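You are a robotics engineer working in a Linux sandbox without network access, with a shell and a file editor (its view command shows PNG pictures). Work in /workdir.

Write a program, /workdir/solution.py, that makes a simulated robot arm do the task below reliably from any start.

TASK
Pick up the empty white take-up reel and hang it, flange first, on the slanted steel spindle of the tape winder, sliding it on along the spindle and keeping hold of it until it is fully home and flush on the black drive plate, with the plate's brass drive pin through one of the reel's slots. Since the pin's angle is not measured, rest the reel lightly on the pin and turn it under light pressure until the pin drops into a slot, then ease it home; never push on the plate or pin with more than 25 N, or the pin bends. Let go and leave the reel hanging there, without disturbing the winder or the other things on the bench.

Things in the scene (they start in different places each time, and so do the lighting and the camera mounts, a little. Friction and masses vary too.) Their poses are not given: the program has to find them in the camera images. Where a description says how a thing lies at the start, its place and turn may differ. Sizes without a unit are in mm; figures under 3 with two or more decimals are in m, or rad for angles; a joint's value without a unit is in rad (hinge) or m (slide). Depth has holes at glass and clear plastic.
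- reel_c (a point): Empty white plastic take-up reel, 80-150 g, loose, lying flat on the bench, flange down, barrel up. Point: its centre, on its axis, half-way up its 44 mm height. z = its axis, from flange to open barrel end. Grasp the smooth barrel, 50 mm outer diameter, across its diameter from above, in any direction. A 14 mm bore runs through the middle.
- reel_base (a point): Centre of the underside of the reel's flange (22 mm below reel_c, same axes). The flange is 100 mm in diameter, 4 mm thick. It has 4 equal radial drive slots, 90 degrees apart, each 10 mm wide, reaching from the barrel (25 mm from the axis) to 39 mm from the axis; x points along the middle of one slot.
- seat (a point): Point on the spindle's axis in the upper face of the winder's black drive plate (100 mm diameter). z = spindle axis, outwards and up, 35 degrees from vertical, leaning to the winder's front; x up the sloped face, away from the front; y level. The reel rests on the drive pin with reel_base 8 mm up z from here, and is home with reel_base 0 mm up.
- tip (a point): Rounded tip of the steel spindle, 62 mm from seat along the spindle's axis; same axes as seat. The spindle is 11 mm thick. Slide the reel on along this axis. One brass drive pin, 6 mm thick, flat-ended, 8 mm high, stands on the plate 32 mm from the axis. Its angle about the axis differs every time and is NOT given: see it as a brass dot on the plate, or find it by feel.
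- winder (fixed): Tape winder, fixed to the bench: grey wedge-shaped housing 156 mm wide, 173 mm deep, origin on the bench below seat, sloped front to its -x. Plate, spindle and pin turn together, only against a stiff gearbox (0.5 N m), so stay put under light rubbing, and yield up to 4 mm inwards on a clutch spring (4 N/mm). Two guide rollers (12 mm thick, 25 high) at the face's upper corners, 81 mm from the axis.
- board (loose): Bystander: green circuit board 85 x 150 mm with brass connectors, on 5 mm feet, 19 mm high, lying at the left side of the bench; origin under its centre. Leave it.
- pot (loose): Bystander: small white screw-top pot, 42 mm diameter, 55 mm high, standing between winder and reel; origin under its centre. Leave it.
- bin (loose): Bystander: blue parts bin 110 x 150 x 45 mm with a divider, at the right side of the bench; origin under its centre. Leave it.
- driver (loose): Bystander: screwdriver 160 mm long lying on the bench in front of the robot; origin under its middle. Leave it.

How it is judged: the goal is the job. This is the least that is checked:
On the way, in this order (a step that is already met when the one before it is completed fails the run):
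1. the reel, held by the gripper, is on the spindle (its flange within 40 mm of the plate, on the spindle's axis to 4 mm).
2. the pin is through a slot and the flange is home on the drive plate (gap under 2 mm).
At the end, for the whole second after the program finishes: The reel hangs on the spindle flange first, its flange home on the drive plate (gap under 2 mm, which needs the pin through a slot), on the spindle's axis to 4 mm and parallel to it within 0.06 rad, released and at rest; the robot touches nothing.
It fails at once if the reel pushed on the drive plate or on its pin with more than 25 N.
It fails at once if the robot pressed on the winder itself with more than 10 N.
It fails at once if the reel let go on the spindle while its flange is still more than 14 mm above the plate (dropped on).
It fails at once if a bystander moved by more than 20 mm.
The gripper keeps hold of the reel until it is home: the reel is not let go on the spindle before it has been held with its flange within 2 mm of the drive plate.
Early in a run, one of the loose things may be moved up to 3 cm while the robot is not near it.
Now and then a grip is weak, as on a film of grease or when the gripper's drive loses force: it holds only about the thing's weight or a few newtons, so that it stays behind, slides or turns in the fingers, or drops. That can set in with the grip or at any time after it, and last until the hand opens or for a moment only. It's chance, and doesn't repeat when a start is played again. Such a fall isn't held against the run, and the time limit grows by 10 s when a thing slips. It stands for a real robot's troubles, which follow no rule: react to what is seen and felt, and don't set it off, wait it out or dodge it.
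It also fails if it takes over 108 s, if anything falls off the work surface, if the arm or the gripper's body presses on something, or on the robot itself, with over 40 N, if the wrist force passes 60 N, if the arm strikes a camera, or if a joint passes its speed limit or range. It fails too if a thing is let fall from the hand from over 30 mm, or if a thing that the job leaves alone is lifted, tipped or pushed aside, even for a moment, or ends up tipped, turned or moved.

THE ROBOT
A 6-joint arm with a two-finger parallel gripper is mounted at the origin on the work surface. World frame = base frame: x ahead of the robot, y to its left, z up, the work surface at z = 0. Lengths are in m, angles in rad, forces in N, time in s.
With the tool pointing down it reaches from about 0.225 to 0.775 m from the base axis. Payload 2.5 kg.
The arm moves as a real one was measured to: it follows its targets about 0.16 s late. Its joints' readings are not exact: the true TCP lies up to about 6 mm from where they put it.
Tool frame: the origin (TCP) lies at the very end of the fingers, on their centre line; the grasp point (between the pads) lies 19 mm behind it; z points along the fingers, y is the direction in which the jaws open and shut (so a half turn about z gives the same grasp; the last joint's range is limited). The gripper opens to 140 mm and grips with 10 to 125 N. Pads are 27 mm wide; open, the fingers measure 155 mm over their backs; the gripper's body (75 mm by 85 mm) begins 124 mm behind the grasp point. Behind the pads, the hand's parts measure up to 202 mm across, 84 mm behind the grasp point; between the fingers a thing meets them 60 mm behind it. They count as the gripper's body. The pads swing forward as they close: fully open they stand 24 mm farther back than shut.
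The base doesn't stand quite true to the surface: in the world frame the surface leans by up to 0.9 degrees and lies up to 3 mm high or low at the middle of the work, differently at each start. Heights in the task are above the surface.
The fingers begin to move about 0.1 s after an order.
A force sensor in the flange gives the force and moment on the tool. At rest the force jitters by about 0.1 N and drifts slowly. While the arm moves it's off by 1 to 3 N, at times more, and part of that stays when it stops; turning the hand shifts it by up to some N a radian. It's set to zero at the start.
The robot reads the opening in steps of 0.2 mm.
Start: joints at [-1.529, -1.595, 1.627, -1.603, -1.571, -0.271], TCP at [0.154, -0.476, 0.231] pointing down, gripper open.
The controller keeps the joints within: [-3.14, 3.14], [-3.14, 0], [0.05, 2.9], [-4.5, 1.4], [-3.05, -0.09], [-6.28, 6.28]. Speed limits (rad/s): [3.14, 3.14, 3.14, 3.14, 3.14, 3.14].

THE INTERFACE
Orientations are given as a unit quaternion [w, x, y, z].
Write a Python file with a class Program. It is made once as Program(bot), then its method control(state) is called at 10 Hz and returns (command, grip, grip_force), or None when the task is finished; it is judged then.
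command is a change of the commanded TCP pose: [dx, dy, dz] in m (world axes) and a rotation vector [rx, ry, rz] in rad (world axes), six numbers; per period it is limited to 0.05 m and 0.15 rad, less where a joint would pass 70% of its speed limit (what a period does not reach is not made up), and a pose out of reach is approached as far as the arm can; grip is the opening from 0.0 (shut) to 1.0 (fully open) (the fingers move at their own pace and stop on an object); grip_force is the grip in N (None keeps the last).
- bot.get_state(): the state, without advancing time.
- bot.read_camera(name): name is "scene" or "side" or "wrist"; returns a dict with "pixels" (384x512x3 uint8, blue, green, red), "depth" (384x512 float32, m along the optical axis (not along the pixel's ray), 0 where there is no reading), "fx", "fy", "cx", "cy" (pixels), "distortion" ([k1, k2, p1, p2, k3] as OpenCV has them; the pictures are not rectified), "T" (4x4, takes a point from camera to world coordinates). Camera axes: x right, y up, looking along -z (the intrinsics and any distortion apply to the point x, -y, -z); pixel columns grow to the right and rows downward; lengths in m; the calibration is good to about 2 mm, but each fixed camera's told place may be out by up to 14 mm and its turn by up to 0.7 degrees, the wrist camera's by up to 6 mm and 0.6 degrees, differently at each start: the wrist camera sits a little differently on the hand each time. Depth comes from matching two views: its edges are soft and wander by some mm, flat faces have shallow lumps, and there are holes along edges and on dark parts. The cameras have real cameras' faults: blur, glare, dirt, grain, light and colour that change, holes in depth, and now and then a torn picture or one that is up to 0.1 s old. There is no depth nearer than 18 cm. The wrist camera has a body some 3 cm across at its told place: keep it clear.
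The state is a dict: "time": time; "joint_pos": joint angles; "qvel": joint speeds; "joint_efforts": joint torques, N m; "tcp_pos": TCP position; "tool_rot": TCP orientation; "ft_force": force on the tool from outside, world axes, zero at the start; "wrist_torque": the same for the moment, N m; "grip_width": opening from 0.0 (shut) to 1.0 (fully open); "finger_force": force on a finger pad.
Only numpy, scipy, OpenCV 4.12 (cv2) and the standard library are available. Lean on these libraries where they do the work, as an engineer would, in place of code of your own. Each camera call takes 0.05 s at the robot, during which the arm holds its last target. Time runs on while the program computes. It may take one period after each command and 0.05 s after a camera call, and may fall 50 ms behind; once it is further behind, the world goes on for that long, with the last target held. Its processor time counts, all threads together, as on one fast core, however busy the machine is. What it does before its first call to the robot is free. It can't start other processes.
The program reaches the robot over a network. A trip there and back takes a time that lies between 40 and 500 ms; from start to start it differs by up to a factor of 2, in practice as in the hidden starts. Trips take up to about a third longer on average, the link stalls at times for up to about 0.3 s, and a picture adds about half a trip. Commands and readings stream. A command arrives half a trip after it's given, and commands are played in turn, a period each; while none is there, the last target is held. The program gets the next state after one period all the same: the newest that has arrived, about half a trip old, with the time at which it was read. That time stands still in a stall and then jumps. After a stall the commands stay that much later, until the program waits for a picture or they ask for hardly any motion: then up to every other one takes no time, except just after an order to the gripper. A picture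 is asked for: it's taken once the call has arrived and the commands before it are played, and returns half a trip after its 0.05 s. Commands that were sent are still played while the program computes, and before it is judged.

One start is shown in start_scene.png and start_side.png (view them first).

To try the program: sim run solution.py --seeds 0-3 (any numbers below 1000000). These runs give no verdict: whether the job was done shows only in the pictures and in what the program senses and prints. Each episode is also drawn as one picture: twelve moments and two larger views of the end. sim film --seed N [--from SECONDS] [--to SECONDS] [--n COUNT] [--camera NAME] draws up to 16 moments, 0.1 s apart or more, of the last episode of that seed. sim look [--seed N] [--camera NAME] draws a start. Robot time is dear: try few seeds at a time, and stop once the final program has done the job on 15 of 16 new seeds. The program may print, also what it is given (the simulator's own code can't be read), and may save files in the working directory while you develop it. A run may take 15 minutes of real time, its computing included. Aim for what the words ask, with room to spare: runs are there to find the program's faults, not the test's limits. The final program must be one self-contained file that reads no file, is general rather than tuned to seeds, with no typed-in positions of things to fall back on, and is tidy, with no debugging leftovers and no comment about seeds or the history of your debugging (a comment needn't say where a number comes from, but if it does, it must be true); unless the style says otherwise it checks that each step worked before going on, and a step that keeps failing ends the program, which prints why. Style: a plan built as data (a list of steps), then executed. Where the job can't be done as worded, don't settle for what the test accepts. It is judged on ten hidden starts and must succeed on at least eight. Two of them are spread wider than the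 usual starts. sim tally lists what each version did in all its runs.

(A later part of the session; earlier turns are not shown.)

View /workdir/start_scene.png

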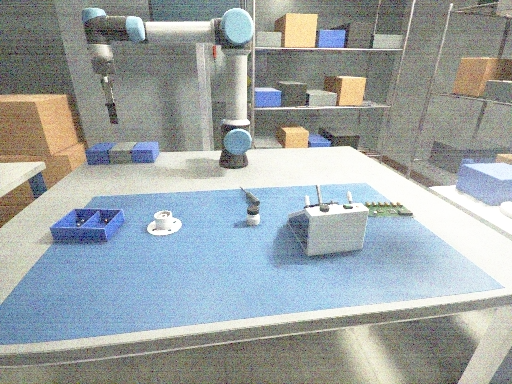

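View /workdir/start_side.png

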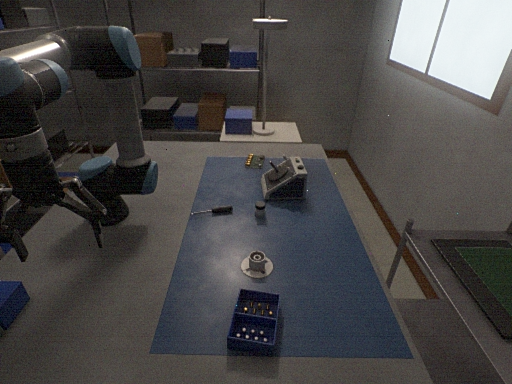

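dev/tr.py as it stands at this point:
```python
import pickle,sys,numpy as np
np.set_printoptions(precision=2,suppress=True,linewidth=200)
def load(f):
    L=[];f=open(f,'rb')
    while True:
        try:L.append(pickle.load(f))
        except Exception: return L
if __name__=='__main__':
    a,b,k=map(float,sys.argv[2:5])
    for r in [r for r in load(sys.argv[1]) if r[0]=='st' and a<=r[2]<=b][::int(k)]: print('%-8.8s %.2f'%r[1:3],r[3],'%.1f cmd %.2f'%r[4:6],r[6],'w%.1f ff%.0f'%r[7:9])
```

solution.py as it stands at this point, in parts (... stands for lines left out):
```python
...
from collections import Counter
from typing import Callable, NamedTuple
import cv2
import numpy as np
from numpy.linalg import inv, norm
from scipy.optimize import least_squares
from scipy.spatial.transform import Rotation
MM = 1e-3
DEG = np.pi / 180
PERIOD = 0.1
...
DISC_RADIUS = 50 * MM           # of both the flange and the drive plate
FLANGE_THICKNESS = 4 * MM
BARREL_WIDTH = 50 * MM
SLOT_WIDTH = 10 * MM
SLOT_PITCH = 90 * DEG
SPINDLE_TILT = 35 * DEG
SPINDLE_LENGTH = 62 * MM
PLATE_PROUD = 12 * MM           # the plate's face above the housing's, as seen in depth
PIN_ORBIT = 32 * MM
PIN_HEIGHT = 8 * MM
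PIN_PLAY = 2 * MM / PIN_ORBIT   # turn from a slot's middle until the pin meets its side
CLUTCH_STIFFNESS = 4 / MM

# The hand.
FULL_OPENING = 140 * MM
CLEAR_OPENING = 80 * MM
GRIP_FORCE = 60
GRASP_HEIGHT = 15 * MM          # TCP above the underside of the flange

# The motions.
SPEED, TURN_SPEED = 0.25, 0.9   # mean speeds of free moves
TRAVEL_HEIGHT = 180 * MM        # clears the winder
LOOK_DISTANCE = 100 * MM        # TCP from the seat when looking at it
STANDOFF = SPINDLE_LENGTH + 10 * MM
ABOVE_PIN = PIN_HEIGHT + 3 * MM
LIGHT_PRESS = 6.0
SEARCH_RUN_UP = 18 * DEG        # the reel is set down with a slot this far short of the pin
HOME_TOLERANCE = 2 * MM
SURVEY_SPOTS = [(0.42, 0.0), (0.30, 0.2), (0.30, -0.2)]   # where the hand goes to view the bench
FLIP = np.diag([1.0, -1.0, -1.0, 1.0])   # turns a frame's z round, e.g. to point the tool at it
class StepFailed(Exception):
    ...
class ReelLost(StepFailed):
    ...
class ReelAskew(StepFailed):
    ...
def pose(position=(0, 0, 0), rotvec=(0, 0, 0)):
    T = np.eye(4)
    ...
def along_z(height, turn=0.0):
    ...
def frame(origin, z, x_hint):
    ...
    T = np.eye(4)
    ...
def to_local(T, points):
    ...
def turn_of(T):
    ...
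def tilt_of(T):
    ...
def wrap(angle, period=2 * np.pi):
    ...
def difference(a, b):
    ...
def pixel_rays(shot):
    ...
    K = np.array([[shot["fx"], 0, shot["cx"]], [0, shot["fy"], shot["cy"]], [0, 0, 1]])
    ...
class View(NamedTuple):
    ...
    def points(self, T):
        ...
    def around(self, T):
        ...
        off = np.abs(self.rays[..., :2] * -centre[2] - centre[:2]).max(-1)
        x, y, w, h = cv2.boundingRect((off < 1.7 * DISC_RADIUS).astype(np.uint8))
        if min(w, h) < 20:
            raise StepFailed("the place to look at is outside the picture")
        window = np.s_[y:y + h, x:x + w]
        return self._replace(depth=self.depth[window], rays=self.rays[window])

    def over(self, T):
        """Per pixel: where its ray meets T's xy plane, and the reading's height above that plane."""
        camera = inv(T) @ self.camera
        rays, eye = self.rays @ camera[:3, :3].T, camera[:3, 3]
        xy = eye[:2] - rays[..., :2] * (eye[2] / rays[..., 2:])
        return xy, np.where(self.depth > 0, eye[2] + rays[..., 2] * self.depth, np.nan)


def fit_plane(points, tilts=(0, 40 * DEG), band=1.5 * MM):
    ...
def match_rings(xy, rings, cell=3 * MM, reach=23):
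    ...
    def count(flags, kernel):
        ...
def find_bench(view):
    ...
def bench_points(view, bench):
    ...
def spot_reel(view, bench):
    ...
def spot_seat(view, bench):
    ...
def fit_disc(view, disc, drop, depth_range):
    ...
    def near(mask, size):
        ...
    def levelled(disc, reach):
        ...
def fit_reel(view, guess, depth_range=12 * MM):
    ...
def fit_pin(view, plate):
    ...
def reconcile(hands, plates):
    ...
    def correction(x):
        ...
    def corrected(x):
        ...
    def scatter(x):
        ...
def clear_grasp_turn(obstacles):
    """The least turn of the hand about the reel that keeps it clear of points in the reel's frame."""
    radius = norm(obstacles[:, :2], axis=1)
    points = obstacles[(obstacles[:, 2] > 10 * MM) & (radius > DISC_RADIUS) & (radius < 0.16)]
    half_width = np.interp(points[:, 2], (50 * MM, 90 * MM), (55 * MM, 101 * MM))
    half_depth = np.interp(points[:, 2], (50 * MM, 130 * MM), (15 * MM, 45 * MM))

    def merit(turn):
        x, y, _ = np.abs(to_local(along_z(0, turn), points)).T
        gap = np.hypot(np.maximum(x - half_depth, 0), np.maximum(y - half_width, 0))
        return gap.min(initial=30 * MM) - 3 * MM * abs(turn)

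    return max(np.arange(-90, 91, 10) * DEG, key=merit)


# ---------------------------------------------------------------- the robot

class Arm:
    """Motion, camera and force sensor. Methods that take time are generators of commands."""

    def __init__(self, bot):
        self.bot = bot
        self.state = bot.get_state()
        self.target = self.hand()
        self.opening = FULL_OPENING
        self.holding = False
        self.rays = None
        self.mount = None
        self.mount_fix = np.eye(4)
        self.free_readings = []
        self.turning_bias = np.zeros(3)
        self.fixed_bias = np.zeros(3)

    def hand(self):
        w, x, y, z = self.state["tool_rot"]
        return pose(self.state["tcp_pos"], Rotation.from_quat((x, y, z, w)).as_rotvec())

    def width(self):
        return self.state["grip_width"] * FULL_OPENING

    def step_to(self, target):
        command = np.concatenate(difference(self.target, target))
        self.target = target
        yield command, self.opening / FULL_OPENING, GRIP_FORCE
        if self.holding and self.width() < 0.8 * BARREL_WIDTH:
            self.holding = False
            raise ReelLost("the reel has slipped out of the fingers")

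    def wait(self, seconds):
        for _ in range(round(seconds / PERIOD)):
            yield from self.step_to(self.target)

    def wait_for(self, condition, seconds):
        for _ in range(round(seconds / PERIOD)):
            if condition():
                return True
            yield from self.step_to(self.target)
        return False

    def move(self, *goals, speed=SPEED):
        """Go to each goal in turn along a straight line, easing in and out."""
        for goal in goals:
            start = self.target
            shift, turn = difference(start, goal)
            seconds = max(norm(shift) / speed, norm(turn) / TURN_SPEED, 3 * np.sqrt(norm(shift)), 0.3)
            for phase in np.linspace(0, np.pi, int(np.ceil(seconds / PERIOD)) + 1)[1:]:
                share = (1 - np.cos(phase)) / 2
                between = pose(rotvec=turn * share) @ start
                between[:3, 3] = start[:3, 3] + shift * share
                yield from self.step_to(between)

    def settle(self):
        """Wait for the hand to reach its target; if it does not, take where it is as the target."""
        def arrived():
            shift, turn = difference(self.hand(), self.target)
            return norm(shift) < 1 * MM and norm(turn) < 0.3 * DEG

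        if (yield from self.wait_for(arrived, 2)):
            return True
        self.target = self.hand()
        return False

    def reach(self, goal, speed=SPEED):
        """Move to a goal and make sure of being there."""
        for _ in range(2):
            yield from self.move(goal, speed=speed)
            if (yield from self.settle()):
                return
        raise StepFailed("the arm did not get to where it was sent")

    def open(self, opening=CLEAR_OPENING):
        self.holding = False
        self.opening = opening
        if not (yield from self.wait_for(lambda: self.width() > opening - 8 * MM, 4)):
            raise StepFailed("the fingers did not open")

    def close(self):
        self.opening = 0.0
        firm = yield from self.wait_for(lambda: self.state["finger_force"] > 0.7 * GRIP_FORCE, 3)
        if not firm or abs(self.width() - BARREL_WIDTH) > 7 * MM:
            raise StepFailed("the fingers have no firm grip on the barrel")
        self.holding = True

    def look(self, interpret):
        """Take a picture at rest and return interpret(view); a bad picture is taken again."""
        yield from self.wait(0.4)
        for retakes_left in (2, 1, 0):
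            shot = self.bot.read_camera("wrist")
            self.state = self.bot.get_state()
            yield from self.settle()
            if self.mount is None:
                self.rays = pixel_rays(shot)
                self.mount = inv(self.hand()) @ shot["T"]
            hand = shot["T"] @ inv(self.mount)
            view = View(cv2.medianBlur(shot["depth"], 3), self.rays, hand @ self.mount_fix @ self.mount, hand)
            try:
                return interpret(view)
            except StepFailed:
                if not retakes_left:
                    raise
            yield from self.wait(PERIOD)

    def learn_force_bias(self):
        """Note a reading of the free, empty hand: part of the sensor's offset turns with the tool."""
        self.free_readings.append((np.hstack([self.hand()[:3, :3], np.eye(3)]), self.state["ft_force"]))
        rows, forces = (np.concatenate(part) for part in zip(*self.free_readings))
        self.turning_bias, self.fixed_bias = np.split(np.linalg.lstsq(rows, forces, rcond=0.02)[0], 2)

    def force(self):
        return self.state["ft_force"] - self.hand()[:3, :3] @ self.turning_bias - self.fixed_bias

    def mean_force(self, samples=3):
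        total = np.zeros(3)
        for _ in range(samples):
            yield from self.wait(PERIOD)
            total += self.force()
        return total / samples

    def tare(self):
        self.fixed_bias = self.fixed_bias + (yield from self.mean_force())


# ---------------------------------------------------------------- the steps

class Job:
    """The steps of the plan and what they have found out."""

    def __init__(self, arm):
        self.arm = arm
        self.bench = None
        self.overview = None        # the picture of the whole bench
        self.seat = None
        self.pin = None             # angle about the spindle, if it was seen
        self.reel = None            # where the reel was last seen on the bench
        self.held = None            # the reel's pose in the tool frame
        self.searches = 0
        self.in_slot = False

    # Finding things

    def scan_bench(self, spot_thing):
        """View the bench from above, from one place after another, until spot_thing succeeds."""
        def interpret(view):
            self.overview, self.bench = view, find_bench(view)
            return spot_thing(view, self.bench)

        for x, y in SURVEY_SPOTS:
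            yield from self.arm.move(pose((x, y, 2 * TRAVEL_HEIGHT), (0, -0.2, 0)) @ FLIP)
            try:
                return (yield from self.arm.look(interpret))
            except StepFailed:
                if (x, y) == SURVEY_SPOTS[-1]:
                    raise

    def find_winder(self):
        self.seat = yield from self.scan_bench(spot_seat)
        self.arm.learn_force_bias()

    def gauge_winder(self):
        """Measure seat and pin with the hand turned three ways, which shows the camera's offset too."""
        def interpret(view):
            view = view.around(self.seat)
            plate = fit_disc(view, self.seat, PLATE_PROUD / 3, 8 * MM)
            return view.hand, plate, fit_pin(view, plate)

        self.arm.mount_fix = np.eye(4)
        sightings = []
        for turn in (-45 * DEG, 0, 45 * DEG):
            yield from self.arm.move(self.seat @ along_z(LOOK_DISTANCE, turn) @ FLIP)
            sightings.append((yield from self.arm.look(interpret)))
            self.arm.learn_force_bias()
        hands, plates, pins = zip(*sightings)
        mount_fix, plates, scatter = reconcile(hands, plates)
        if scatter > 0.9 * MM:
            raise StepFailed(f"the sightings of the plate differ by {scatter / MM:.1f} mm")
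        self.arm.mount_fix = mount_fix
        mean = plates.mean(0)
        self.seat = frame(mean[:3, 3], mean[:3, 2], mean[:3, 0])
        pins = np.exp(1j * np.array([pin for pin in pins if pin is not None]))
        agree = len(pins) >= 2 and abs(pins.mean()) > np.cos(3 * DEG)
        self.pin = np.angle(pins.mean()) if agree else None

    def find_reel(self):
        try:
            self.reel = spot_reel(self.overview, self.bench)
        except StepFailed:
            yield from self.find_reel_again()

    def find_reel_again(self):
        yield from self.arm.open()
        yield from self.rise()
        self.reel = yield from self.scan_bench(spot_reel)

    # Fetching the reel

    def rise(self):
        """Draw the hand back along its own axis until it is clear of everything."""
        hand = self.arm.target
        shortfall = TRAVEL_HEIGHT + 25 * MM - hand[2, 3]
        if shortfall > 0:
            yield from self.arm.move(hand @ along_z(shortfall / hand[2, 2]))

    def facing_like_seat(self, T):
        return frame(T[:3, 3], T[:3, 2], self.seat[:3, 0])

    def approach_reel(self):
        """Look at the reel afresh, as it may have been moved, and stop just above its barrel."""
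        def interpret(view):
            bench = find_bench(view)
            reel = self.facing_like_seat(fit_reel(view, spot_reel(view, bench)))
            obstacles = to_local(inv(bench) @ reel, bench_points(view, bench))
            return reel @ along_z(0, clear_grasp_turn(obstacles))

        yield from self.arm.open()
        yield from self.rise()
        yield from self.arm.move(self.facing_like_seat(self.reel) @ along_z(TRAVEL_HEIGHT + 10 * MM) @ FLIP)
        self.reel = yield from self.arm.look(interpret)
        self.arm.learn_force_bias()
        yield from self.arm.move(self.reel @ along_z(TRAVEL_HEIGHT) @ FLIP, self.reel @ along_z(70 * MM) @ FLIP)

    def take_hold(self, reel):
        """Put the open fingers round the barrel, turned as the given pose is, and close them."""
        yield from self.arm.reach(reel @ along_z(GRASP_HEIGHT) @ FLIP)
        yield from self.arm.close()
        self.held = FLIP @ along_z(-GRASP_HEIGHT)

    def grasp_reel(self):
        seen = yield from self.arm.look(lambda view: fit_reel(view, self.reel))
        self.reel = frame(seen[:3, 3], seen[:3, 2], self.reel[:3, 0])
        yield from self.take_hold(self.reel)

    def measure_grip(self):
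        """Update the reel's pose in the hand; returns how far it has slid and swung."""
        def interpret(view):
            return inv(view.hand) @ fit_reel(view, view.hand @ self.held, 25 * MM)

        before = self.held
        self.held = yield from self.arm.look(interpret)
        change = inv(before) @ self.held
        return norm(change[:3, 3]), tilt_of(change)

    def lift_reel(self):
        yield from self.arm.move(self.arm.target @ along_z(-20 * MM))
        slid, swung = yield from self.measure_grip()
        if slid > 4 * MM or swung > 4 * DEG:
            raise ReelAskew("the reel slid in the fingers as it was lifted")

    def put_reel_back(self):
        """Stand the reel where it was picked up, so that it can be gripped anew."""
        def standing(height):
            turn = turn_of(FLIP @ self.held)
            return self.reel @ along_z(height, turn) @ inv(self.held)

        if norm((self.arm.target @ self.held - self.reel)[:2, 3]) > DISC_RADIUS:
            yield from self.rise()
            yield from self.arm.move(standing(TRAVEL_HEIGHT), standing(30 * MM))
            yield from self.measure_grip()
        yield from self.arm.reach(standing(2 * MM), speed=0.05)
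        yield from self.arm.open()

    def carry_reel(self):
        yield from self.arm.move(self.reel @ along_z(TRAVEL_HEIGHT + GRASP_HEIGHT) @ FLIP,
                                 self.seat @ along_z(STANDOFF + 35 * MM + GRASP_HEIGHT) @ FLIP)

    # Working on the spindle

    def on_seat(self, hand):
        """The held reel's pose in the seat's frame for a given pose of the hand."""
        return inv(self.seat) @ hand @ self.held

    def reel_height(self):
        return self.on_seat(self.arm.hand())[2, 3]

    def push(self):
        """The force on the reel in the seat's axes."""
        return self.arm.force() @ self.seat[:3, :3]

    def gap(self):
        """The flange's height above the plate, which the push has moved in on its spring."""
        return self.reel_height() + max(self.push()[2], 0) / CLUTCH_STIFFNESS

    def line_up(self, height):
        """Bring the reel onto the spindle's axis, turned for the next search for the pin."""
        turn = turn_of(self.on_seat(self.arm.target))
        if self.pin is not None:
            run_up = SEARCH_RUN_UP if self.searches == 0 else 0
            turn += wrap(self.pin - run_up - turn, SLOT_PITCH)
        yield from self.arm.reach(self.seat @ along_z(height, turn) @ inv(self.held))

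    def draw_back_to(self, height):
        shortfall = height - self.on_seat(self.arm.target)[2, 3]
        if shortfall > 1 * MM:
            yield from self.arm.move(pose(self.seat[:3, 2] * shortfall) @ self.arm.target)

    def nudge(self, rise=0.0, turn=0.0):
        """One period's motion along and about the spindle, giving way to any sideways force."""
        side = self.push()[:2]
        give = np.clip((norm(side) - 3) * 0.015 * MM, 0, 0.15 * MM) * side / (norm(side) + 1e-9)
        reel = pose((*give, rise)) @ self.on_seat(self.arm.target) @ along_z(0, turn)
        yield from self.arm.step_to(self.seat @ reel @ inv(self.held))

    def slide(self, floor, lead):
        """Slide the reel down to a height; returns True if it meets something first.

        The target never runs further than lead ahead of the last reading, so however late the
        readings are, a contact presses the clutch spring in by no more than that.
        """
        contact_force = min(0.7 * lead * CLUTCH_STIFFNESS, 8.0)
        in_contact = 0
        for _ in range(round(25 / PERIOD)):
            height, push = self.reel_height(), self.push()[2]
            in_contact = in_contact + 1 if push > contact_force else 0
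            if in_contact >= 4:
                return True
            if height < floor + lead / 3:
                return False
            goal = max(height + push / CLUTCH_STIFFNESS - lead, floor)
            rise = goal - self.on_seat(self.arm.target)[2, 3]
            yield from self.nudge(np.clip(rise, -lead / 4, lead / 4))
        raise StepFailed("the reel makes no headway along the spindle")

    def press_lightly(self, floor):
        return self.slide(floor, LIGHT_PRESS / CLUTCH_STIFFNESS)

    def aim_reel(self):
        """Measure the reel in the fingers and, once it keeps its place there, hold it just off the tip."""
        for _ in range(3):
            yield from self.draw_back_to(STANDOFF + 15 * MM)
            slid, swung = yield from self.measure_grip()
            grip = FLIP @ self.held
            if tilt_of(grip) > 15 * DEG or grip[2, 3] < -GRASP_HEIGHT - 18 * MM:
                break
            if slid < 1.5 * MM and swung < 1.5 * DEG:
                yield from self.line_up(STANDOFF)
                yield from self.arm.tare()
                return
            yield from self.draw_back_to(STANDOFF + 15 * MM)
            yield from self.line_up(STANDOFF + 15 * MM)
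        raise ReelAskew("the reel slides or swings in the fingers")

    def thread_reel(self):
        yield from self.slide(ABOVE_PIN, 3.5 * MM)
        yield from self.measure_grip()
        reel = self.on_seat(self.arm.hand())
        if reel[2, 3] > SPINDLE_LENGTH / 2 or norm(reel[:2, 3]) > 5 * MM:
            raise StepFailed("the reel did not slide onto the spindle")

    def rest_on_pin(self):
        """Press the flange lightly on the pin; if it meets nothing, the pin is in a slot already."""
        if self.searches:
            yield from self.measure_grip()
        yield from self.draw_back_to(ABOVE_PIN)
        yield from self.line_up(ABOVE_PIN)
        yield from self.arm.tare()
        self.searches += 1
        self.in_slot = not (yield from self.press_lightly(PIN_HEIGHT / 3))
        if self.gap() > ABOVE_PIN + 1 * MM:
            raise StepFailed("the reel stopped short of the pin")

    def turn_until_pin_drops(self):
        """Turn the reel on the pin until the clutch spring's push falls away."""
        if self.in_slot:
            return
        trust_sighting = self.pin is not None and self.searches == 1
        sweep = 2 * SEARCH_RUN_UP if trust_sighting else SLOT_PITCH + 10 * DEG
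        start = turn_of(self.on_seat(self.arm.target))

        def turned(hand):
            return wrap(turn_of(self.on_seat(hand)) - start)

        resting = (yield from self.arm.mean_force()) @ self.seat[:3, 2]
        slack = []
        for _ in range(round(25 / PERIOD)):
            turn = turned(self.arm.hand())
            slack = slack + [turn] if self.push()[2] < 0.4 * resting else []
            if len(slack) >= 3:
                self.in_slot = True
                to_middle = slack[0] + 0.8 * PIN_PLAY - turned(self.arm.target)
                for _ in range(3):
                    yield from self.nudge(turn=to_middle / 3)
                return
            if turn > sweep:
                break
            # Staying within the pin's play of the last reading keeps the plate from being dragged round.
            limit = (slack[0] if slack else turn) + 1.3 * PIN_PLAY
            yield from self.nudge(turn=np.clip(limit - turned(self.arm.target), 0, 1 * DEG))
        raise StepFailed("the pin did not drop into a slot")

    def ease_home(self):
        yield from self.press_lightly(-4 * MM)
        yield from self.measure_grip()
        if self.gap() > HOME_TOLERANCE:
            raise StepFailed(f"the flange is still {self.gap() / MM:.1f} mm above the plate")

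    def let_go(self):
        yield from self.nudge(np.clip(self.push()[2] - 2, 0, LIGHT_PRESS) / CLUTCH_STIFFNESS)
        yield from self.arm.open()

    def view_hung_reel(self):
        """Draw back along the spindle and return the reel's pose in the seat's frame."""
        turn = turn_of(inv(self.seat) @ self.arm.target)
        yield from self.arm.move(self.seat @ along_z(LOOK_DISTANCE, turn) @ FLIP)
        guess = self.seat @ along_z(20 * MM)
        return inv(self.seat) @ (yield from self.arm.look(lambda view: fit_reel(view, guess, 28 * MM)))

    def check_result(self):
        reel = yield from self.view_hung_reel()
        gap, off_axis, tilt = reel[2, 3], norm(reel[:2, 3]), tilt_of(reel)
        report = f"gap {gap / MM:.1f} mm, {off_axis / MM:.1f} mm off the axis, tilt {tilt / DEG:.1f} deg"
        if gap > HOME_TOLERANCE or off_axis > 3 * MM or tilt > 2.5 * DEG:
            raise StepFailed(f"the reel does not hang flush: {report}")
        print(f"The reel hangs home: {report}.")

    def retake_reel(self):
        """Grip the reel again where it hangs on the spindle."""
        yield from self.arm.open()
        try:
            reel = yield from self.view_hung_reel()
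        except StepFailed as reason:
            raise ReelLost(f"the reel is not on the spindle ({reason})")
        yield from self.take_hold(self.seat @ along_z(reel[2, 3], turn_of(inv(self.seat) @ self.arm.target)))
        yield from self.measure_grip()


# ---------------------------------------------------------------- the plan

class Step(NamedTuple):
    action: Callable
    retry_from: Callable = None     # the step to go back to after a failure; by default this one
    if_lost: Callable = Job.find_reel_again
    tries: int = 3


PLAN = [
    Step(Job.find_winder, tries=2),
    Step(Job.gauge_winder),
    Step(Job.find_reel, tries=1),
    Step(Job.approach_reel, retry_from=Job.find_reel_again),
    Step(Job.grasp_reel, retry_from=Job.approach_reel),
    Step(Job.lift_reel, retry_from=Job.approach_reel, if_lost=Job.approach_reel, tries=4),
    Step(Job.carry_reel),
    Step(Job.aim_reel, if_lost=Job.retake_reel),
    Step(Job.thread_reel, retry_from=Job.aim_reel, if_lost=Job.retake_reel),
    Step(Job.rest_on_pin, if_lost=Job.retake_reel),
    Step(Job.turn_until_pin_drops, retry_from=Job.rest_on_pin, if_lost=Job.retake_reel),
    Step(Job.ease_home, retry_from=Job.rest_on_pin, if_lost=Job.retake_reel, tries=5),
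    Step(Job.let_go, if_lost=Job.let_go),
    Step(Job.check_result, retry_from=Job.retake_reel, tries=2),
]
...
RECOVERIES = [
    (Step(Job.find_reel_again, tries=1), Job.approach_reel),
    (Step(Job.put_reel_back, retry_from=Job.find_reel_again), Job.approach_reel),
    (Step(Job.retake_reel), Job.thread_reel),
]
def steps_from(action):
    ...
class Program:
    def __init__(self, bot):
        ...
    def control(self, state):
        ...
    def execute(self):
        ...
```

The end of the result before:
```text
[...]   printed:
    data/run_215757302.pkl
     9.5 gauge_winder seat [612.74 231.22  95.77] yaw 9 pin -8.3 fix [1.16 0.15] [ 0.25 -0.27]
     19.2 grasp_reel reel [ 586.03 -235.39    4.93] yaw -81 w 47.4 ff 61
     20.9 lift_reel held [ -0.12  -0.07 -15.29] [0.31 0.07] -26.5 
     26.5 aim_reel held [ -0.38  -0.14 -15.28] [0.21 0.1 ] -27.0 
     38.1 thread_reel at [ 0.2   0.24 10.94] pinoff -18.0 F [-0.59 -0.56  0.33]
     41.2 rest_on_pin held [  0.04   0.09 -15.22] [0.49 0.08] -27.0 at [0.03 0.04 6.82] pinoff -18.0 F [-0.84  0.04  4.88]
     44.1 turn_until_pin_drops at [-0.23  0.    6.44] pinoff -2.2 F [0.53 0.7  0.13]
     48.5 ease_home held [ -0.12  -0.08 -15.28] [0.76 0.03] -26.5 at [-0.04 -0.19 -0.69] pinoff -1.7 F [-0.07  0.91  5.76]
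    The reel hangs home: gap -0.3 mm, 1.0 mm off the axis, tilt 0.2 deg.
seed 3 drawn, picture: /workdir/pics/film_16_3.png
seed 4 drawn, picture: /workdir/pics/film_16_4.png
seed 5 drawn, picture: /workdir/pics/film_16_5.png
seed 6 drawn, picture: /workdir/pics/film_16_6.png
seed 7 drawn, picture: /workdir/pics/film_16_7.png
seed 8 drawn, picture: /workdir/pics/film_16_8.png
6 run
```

```bash
cd /workdir; cat > dev/t2.py <<'E'
import sys;sys.path[:0]=['.','dev']
from solution import *
from tr import load
ims=[]
for f in sys.argv[1:]:
  for r in load(f):
    if r[0]=='pic' and r[1]=='approach_reel':
        c=r[2];v=View(cv2.medianBlur(c['depth'],3),pixel_rays(c),c['T'],None);b=find_bench(v);reel=spot_reel(v,b)
        xy,h=v.over(reel);P=to_local(inv(v.camera)@reel,v.rays*v.depth[...,None]);rad=norm(P[...,:2],axis=-1)
        m=(v.depth>0)&(P[...,2]>.01)&(P[...,2]<.16)&(rad>.05)&(rad<.16)
        im=c['pixels'].copy();im[m]=(0,0,255);ims.append(im)
cv2.imwrite('pics/a.png',np.hstack(ims))
E
python3 dev/t2.py data/run_215756846.pkl data/run_215757302.pkl
```

View /workdir/pics/a.png

View /workdir/pics/film_16_7.png

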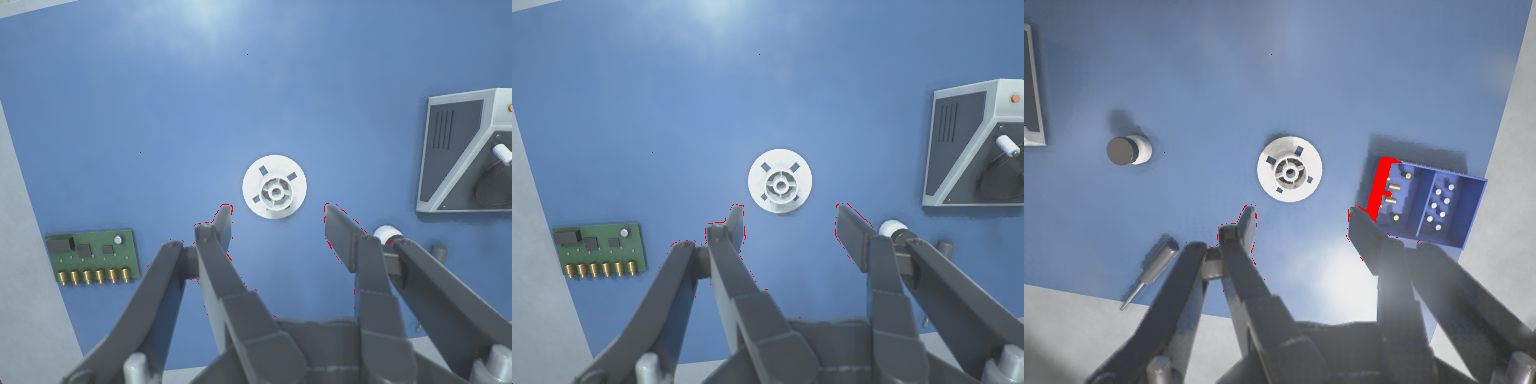

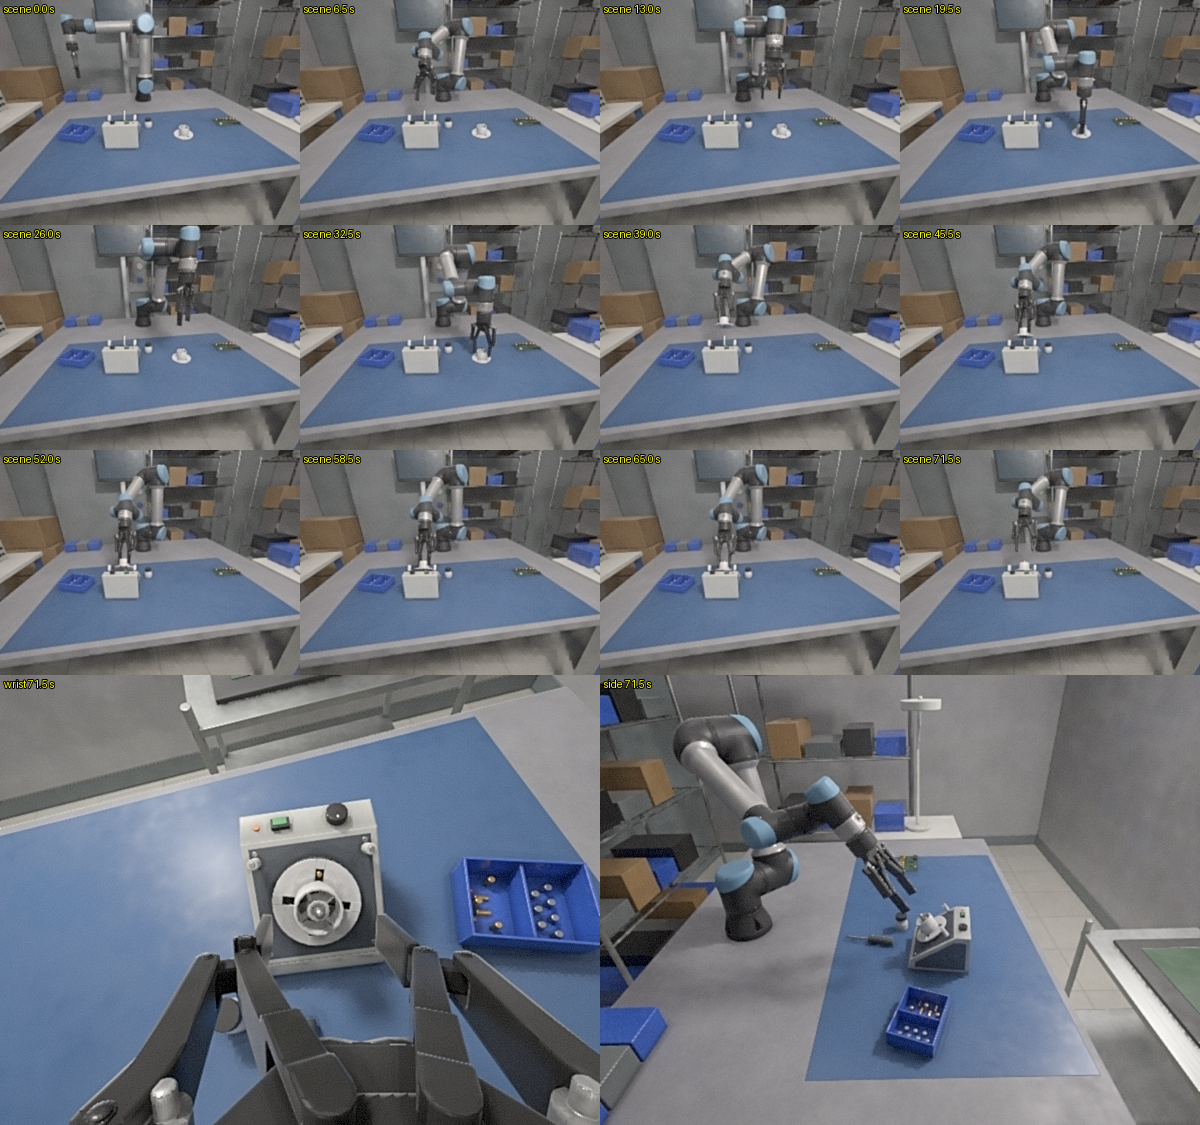

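```bash
cd /workdir; python3 - <<'E'
s=open('solution.py').read()
def rep(a,b):
    global s
    assert s.count(a)==1,a
    s=s.replace(a,b)
rep('''    def over(self, T):''','''    def without_fringes(self):
        """Leave out readings next to the fingers and to holes: they hang in mid-air."""
        nearest = cv2.erode(self.depth, np.ones((7, 7), np.uint8))
        return self._replace(depth=np.where(self.depth - nearest < 0.1, self.depth, 0) * (nearest > self.FINGER_DEPTH))

    def over(self, T):'''.replace("np.where(self.depth - nearest < 0.1, self.depth, 0) * (nearest > self.FINGER_DEPTH)","np.where(nearest > FINGER_DEPTH, self.depth, 0)"))
rep("GRIP_FORCE = 60\n","GRIP_FORCE = 60\nFINGER_DEPTH = 250 * MM         # no part of the fingers is further than this from the camera\n")
rep("bench_points(view, bench))\n            return","bench_points(view.without_fringes(), bench))\n            return")
rep('''        yield from self.arm.move(self.facing_like_seat(self.reel) @ along_z(TRAVEL_HEIGHT + 10 * MM) @ FLIP)
''','''        lookout = pose((-30 * MM, 0, TRAVEL_HEIGHT + 20 * MM))   # keeps the fingers out of the way
        yield from self.arm.move(self.facing_like_seat(self.reel) @ lookout @ FLIP)
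''')
open('solution.py','w').write(s)
E
sed -i 's/v=View(cv2.medianBlur(c\[.depth.\],3),pixel_rays(c),c\[.T.\],None);b=find_bench(v);reel=spot_reel(v,b)/&;v=v.without_fringes();print(clear_grasp_turn(to_local(np.linalg.inv(b)@reel,bench_points(v,b)))\/DEG)/' dev/t2.py; python3 dev/t2.py data/run_215756846.pkl data/run_215757302.pkl
cat > dev/fault.py <<'E'
_Q=Program
class Program(_Q):
    k=0;on=False;done=False
    def control(s,st):
        r=super().control(st);j=s.job
        if r is None: return r
        c,g,f=r
        if FAULT=='nopin' and s.name=='find_reel' or FAULT=='nopin' and s.name=='approach_reel': j.pin=None
        if FAULT=='carry' and s.name=='carry_reel':
            s.k+=1
            if s.k==24 and not s.done: s.on=True;s.n=0
        if FAULT=='spindle' and s.name=='thread_reel' and not s.done and not s.on and j.reel_height()<.05: s.on=True;s.n=0
        if FAULT in('carry','spindle') and s.on:
            s.n+=1;g=.41
            if s.n>5: s.on=False;s.done=True
        if FAULT=='weak':
            if s.name=='thread_reel' and j.reel_height()<.02 and not s.done: s.on=True
            if s.on and g>0: s.on=False;s.done=True
            if s.on: g=WID/140
        return c,g,f
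E
i=0; for p in "carry 3" "spindle 5" "nopin 6" "weak 2"; do set -- $p; (cat solution.py dev/hooks.py; echo "FAULT='$1';WID=50.0"; cat dev/fault.py) > dev/f_$1.py; echo == $1; sim run dev/f_$1.py --seeds $2; done
```

```text
0.0
0.0
0.0
== carry
seed 3: ran (41.4 s, 0.81 s of it while the program computed)
  peaks (forces smoothed over 0.04 s; joint_speed as a share of its limit): {'wrist_N': 7.31, 'joint_speed': 0.47}
  printed:
    data/run_215896240.pkl
     9.6 gauge_winder seat [ 585.43 -193.22   95.35] yaw 2 pin -138.6 fix [-0.38 -1.26] [0.23 0.24]
     17.9 grasp_reel reel [586.23  58.02   4.57] yaw -27 w 47.0 ff 59
     19.3 lift_reel held [ -0.04  -0.19 -15.26] [ 0.18 -0.03] 44.5 
    23.3 s, aim_reel: the reel has slipped out of the fingers
     23.3 aim_reel held [ -0.04  -0.19 -15.26] [ 0.18 -0.03] 44.5 
    26.8 s, retake_reel: the reel is not on the spindle (the disc in view has no slots)
    39.9 s, find_reel_again: no reel standing on its flange is in view
    Giving up: find_reel_again failed 1 time(s).
seed 3 drawn, picture: /workdir/pics/film_17_3.png
1 run
== spindle
seed 5: ran (49.78 s, 0.37 s of it while the program computed)
  peaks (forces smoothed over 0.04 s; joint_speed as a share of its limit): {'wrist_N': 10.33, 'joint_speed': 0.43}
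  printed:
    data/run_215945221.pkl
     9.2 gauge_winder seat [ 585.76 -198.99   90.76] yaw -7 pin -179.0 fix [-4.61 -2.78] [ 0.06 -0.05]
     16.9 grasp_reel reel [676.49 107.84   2.91] yaw -6 w 46.8 ff 60
     18.3 lift_reel held [  0.26  -0.4  -15.4 ] [ 0.33 -0.14] 14.0 
     23.9 aim_reel held [  0.22  -0.26 -15.26] [ 0.34 -0.09] 14.0 
    28.9 s, thread_reel: the reel has slipped out of the fingers
     28.9 thread_reel at [-0.01  0.02 42.43] pinoff -18.0 F [ 0.67 -0.37  0.94]
     34.9 thread_reel at [-1.89 -0.48  4.93] pinoff -18.1 F [0.8  0.32 3.35]
     38.7 rest_on_pin held [ -1.52  -1.55 -15.17] [4.32 2.39] 13.9 at [ 0.03 -0.02  6.95] pinoff -18.0 F [-1.12  0.52  5.22]
     41.4 turn_until_pin_drops at [-0.18  0.03  6.66] pinoff -3.4 F [-0.41  0.17  0.77]
     45.9 ease_home held [ -1.98  -1.79 -15.13] [4.39 2.43] 14.4 at [-0.46 -0.17 -0.7 ] pinoff -2.9 F [-1.26 -0.27  5.56]
    The reel hangs home: gap -0.4 mm, 1.2 mm off the axis, tilt 0.0 deg.
seed 5 drawn, picture: /workdir/pics/film_18_5.png
1 run
== nopin
seed 6: ran (59.2 s, 0.32 s of it while the program computed)
  peaks (forces smoothed over 0.04 s; joint_speed as a share of its limit): {'wrist_N': 6.73, 'joint_speed': 0.41}
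  printed:
    data/run_216011868.pkl
     9.8 gauge_winder seat [629.05 173.48 100.99] yaw -3 pin -134.9 fix [ 0.84 -2.83] [0.17 0.27]
     18.2 grasp_reel reel [ 649.44 -195.92    9.08] yaw -3 w 47.2 ff 60
     19.7 lift_reel held [ -0.24  -0.26 -15.37] [0.27 0.07] -11.5 
     25.5 aim_reel held [ -0.66  -0.04 -15.29] [0.25 0.  ] -11.5 
     38.3 thread_reel at [ 0.35 -0.22 10.91] pinoff -12.0 F [-0.14 -0.44 -0.41]
     41.2 rest_on_pin held [ -0.13  -0.25 -15.29] [0.38 0.1 ] -12.0 at [0.14 0.02 7.51] pinoff -12.0 F [-0.53  0.01  4.79]
     50.2 turn_until_pin_drops at [-0.16 -0.01  7.05] pinoff 42.6 F [-0.11  0.33 -0.13]
     55.1 ease_home held [ -0.85  -0.34 -15.35] [0.66 0.13] -11.5 at [-0.24 -0.52 -0.58] pinoff 43.1 F [-0.87  0.87  5.37]
    The reel hangs home: gap -0.4 mm, 1.3 mm off the axis, tilt 0.1 deg.
seed 6 drawn, picture: /workdir/pics/film_19_6.png
1 run
== weak
seed 2: ran (48.62 s, 0.51 s of it while the program computed)
  peaks (forces smoothed over 0.04 s; joint_speed as a share of its limit): {'wrist_N': 8.11, 'joint_speed': 0.45}
  printed:
    data/run_216085167.pkl
     9.3 gauge_winder seat [608.84 168.24  95.81] yaw -12 pin 57.3 fix [ 4.26 -2.61] [ 0.07 -0.23]
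     17.0 grasp_reel reel [576.51 -61.26   0.83] yaw -12 w 47.8 ff 59
     18.4 lift_reel held [ -0.03  -0.34 -15.3 ] [ 0.13 -0.06] 13.5 
     23.5 aim_reel held [  0.05  -0.34 -15.26] [ 0.13 -0.06] 12.5 
     34.7 thread_reel at [-0.12  0.14 11.3 ] pinoff -16.9 F [-0.02 -0.09 -0.6 ]
     37.8 rest_on_pin held [  0.21  -0.22 -14.87] [ 0.3  -0.04] 14.0 at [-0.02  0.06  6.93] pinoff -18.0 F [-0.68 -0.33  5.19]
     40.6 turn_until_pin_drops at [-0.19 -0.04  6.6 ] pinoff -2.3 F [-0.42  0.12  0.18]
     44.8 ease_home held [ -0.06  -0.13 -14.84] [0.6  0.04] 12.0 at [-0.24 -0.04 -0.54] pinoff -4.3 F [-0.79  0.65  5.54]
    The reel hangs home: gap -0.4 mm, 1.3 mm off the axis, tilt 0.1 deg.
seed 2 drawn, picture: /workdir/pics/film_20_2.png
1 run
```

View /workdir/pics/film_17_3.png

```bash
cd /workdir; sim film --seed 3 --from 21.5 --to 24.5 --n 16 --camera side; python3 dev/tr.py data/run_216085167.pkl 32 45 5;  python3 dev/tr.py data/run_215945221.pkl 27 39 3
```

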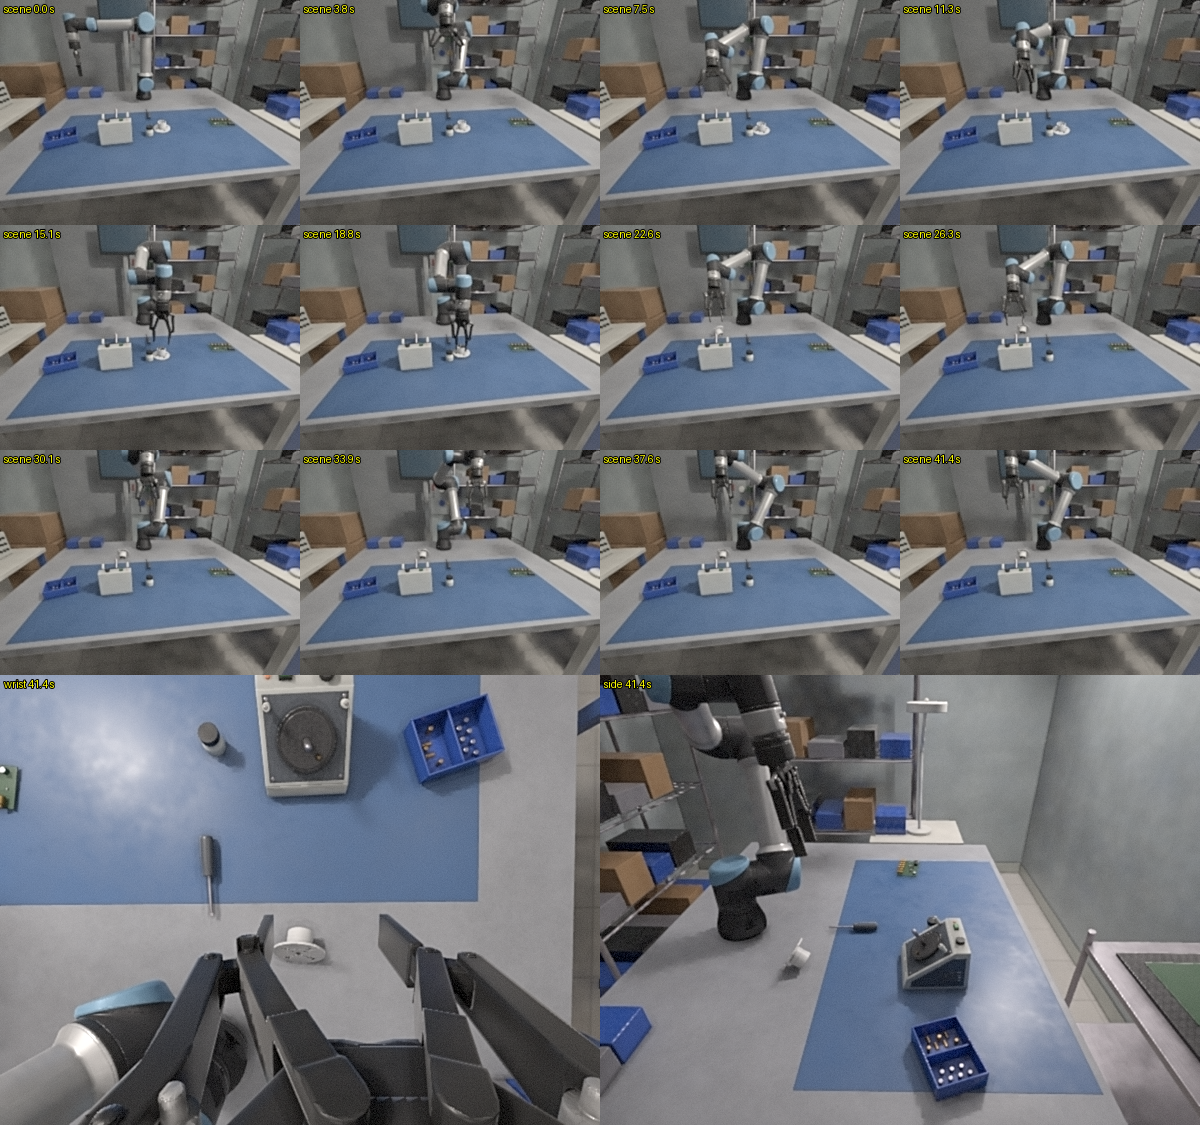

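```text
picture: /workdir/pics/part_0_3.png
thread_r 32.02 [-0.21 -0.03 22.17] 39.4 cmd 18.65 [-0.28  0.44 -0.08] w47.8 ff60
thread_r 32.48 [-0.22 -0.04 19.4 ] 39.4 cmd 15.90 [-0.02  0.07  0.01] w47.8 ff60
thread_r 33.02 [-0.21 -0.03 16.41] 39.4 cmd 12.90 [-0.2  -0.17 -0.06] w50.2 ff13
thread_r 33.52 [-0.21 -0.04 13.58] 39.4 cmd 11.00 [ 0.04 -0.07 -0.19] w50.2 ff13
thread_r 34.03 [-0.2  -0.03 11.03] 39.4 cmd 11.00 [ 0.25  0.04 -0.5 ] w50.2 ff13
rest_on_ 34.99 [-0.13  0.14 11.3 ] 40.9 cmd 11.00 [ 0.    0.08 -0.18] w50.2 ff13
rest_on_ 35.51 [-0.2  -0.03 10.93] 39.4 cmd 11.00 [-0.15 -0.12 -0.55] w50.2 ff13
rest_on_ 36.01 [-0.2  -0.03 10.9 ] 39.4 cmd 9.50 [ 0.1   0.19 -0.19] w50.2 ff13
rest_on_ 36.51 [-0.22 -0.03  9.54] 39.4 cmd 8.09 [-0.35  0.14  0.23] w50.2 ff13
rest_on_ 37.00 [-0.2  -0.03  8.15] 39.4 cmd 6.65 [-0.03  0.7  -0.02] w50.2 ff13
rest_on_ 37.52 [-0.06  0.04  6.95] 39.4 cmd 6.68 [-0.79  0.04  4.94] w50.2 ff13
turn_unt 37.98 [-0.01  0.05  6.87] 39.4 cmd 6.68 [-0.76 -0.22  5.48] w50.2 ff13
turn_unt 38.49 [0.   0.06 6.8 ] 39.4 cmd 6.68 [-0.92 -1.03  5.14] w50.2 ff13
turn_unt 39.00 [0.3  0.06 6.89] 43.5 cmd 6.68 [0.33 0.02 4.56] w50.2 ff13
turn_unt 39.51 [0.3  0.05 6.88] 47.5 cmd 6.68 [ 0.59 -0.54  3.74] w50.2 ff13
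turn_unt 40.01 [0.27 0.05 6.86] 51.6 cmd 6.68 [ 0.32 -0.16  3.78] w50.2 ff13
turn_unt 40.51 [-0.21 -0.02  6.59] 55.6 cmd 6.68 [-0.48 -0.08  0.1 ] w50.2 ff13
ease_hom 41.00 [-0.2  -0.01  6.59] 55.5 cmd 5.14 [0.18 0.43 0.2 ] w50.2 ff13
ease_hom 41.51 [-0.22 -0.04  5.12] 55.1 cmd 3.60 [ 0.    0.32 -0.09] w50.2 ff13
ease_hom 42.00 [-0.2  -0.03  3.71] 55.1 cmd 2.32 [-0.35  0.26  0.44] w50.2 ff13
ease_hom 42.50 [-0.2  -0.03  2.46] 55.1 cmd 1.04 [0.17 0.34 0.31] w50.2 ff13
ease_hom 42.99 [-0.22 -0.04  1.18] 55.1 cmd -0.20 [-0.09  0.01  0.46] w50.2 ff13
ease_hom 43.51 [-0.09  0.06 -0.01] 55.1 cmd -0.61 [-0.38  0.33  3.61] w50.2 ff13
ease_hom 44.01 [ 0.04  0.07 -0.43] 55.1 cmd -0.70 [-0.87  0.2   4.93] w50.2 ff13
thread_r 27.01 [-0.17  0.04 54.53] -17.0 cmd 50.95 [ 0.17  0.3  -0.33] w46.8 ff60
thread_r 27.32 [-0.17  0.04 52.43] -17.0 cmd 48.89 [-0.14 -0.17 -0.15] w46.8 ff60
thread_r 27.61 [-0.16  0.03 50.56] -17.0 cmd 46.93 [ 0.06 -0.16 -0.53] w46.8 ff60
thread_r 27.92 [-0.16  0.02 48.55] -17.0 cmd 44.89 [-0.05 -0.11 -0.7 ] w46.8 ff60
thread_r 28.21 [-0.17  0.03 46.76] -17.1 cmd 43.26 [-0.19 -0.06 -0.01] w46.8 ff60
thread_r 28.51 [-0.03  0.02 44.8 ] -17.0 cmd 41.54 [ 0.55 -0.36  0.96] w57.3 ff0
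thread_r 28.81 [-0.02  0.01 43.03] -17.0 cmd 39.84 [ 0.57 -0.14  1.22] w57.3 ff0
retake_r 29.12 [-0.19 -0.41 41.26] -17.1 cmd 39.84 [-2.9  -1.15  6.61] w4.3 ff61
retake_r 29.42 [ 0.   -0.05 39.99] -17.0 cmd 39.84 [ 0.65 -0.31  0.28] w26.7 ff0
retake_r 29.71 [-0.01  0.   39.85] -17.0 cmd 48.29 [ 0.63 -0.36  0.91] w79.9 ff0
retake_r 30.02 [-0.08 -0.03 40.09] -17.0 cmd 76.28 [ 0.35 -0.41  0.45] w80.1 ff0
retake_r 30.29 [-0.11 -0.07 51.36] -17.0 cmd 84.74 [0.95 0.39 0.02] w80.1 ff0
retake_r 30.62 [ 0.21 -0.41 78.86] -17.0 cmd 84.74 [0.77 0.26 0.75] w80.1 ff0
retake_r 31.38 [ 0.06 -0.33 84.74] -17.0 cmd 64.73 [ 0.51 -0.33 -0.09] w80.1 ff0
retake_r 31.68 [ 0.18 -0.41 81.04] -17.0 cmd 24.73 [ 0.44 -0.4   0.35] w80.1 ff0
retake_r 31.98 [ 0.31 -0.55 55.3 ] -17.0 cmd 4.72 [ 0.88 -0.33  0.6 ] w80.1 ff0
retake_r 32.25 [ 0.08 -0.48 22.15] -17.0 cmd 4.72 [ 1.28  0.18 -0.26] w80.1 ff0
retake_r 32.57 [-0.05 -0.3   5.55] -17.0 cmd 4.72 [ 1.07 -0.05  0.62] w80.1 ff0
retake_r 32.89 [ 0.02 -0.31  4.72] -17.0 cmd 4.72 [ 0.36 -0.38  0.65] w80.1 ff0
retake_r 33.18 [0.21 0.03 5.09] -31.0 cmd 4.99 [0.83 0.45 3.6 ] w46.8 ff60
retake_r 33.44 [0.2  0.04 5.1 ] -31.0 cmd 4.99 [0.83 0.33 3.5 ] w46.8 ff60
thread_r 34.28 [-1.93 -0.51  4.96] -17.2 cmd 4.84 [0.93 0.41 3.36] w46.8 ff60
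rest_on_ 35.00 [-1.9  -0.5   4.93] -17.2 cmd 9.45 [0.68 0.46 3.15] w46.8 ff60
rest_on_ 35.33 [-1.95 -0.55  5.41] -17.2 cmd 10.99 [ 1.24 -0.03  1.16] w46.8 ff60
rest_on_ 35.62 [-1.89 -0.46 10.28] -17.2 cmd 11.00 [ 0.19 -0.1  -0.48] w46.8 ff60
rest_on_ 35.92 [-0.65 -0.1  10.71] -17.1 cmd 11.00 [-0.1   0.17 -0.95] w46.8 ff60
rest_on_ 36.22 [-0.22  0.02 10.9 ] -17.1 cmd 11.00 [ 0.39 -0.04 -0.8 ] w46.8 ff60
rest_on_ 36.53 [-0.16  0.04 10.92] -17.0 cmd 10.25 [-0.23  0.33  0.01] w46.8 ff60
rest_on_ 36.78 [-0.18  0.04 10.91] -17.0 cmd 9.35 [-0.32  0.17 -0.22] w46.8 ff60
rest_on_ 37.10 [-0.17  0.04 10.07] -17.0 cmd 8.60 [-0.72  0.12  0.1 ] w46.8 ff60
rest_on_ 37.42 [-0.17  0.04  9.2 ] -17.0 cmd 7.88 [-0.66  0.1   0.35] w46.8 ff60
rest_on_ 37.73 [-0.16  0.04  8.69] -17.0 cmd 7.27 [-0.23 -0.53  0.33] w46.8 ff60
rest_on_ 38.02 [-0.1   0.01  7.82] -17.0 cmd 6.89 [-0.37  0.12  2.25] w46.8 ff60
rest_on_ 38.33 [-0.    0.01  7.25] -17.0 cmd 6.77 [-0.7   0.25  4.08] w46.8 ff60
rest_on_ 38.62 [ 0.04 -0.01  6.94] -17.0 cmd 6.74 [-0.75  0.56  5.22] w46.8 ff61
turn_unt 38.92 [0.06 0.   6.84] -17.0 cmd 6.74 [-1.3   0.56  5.7 ] w46.8 ff61
```

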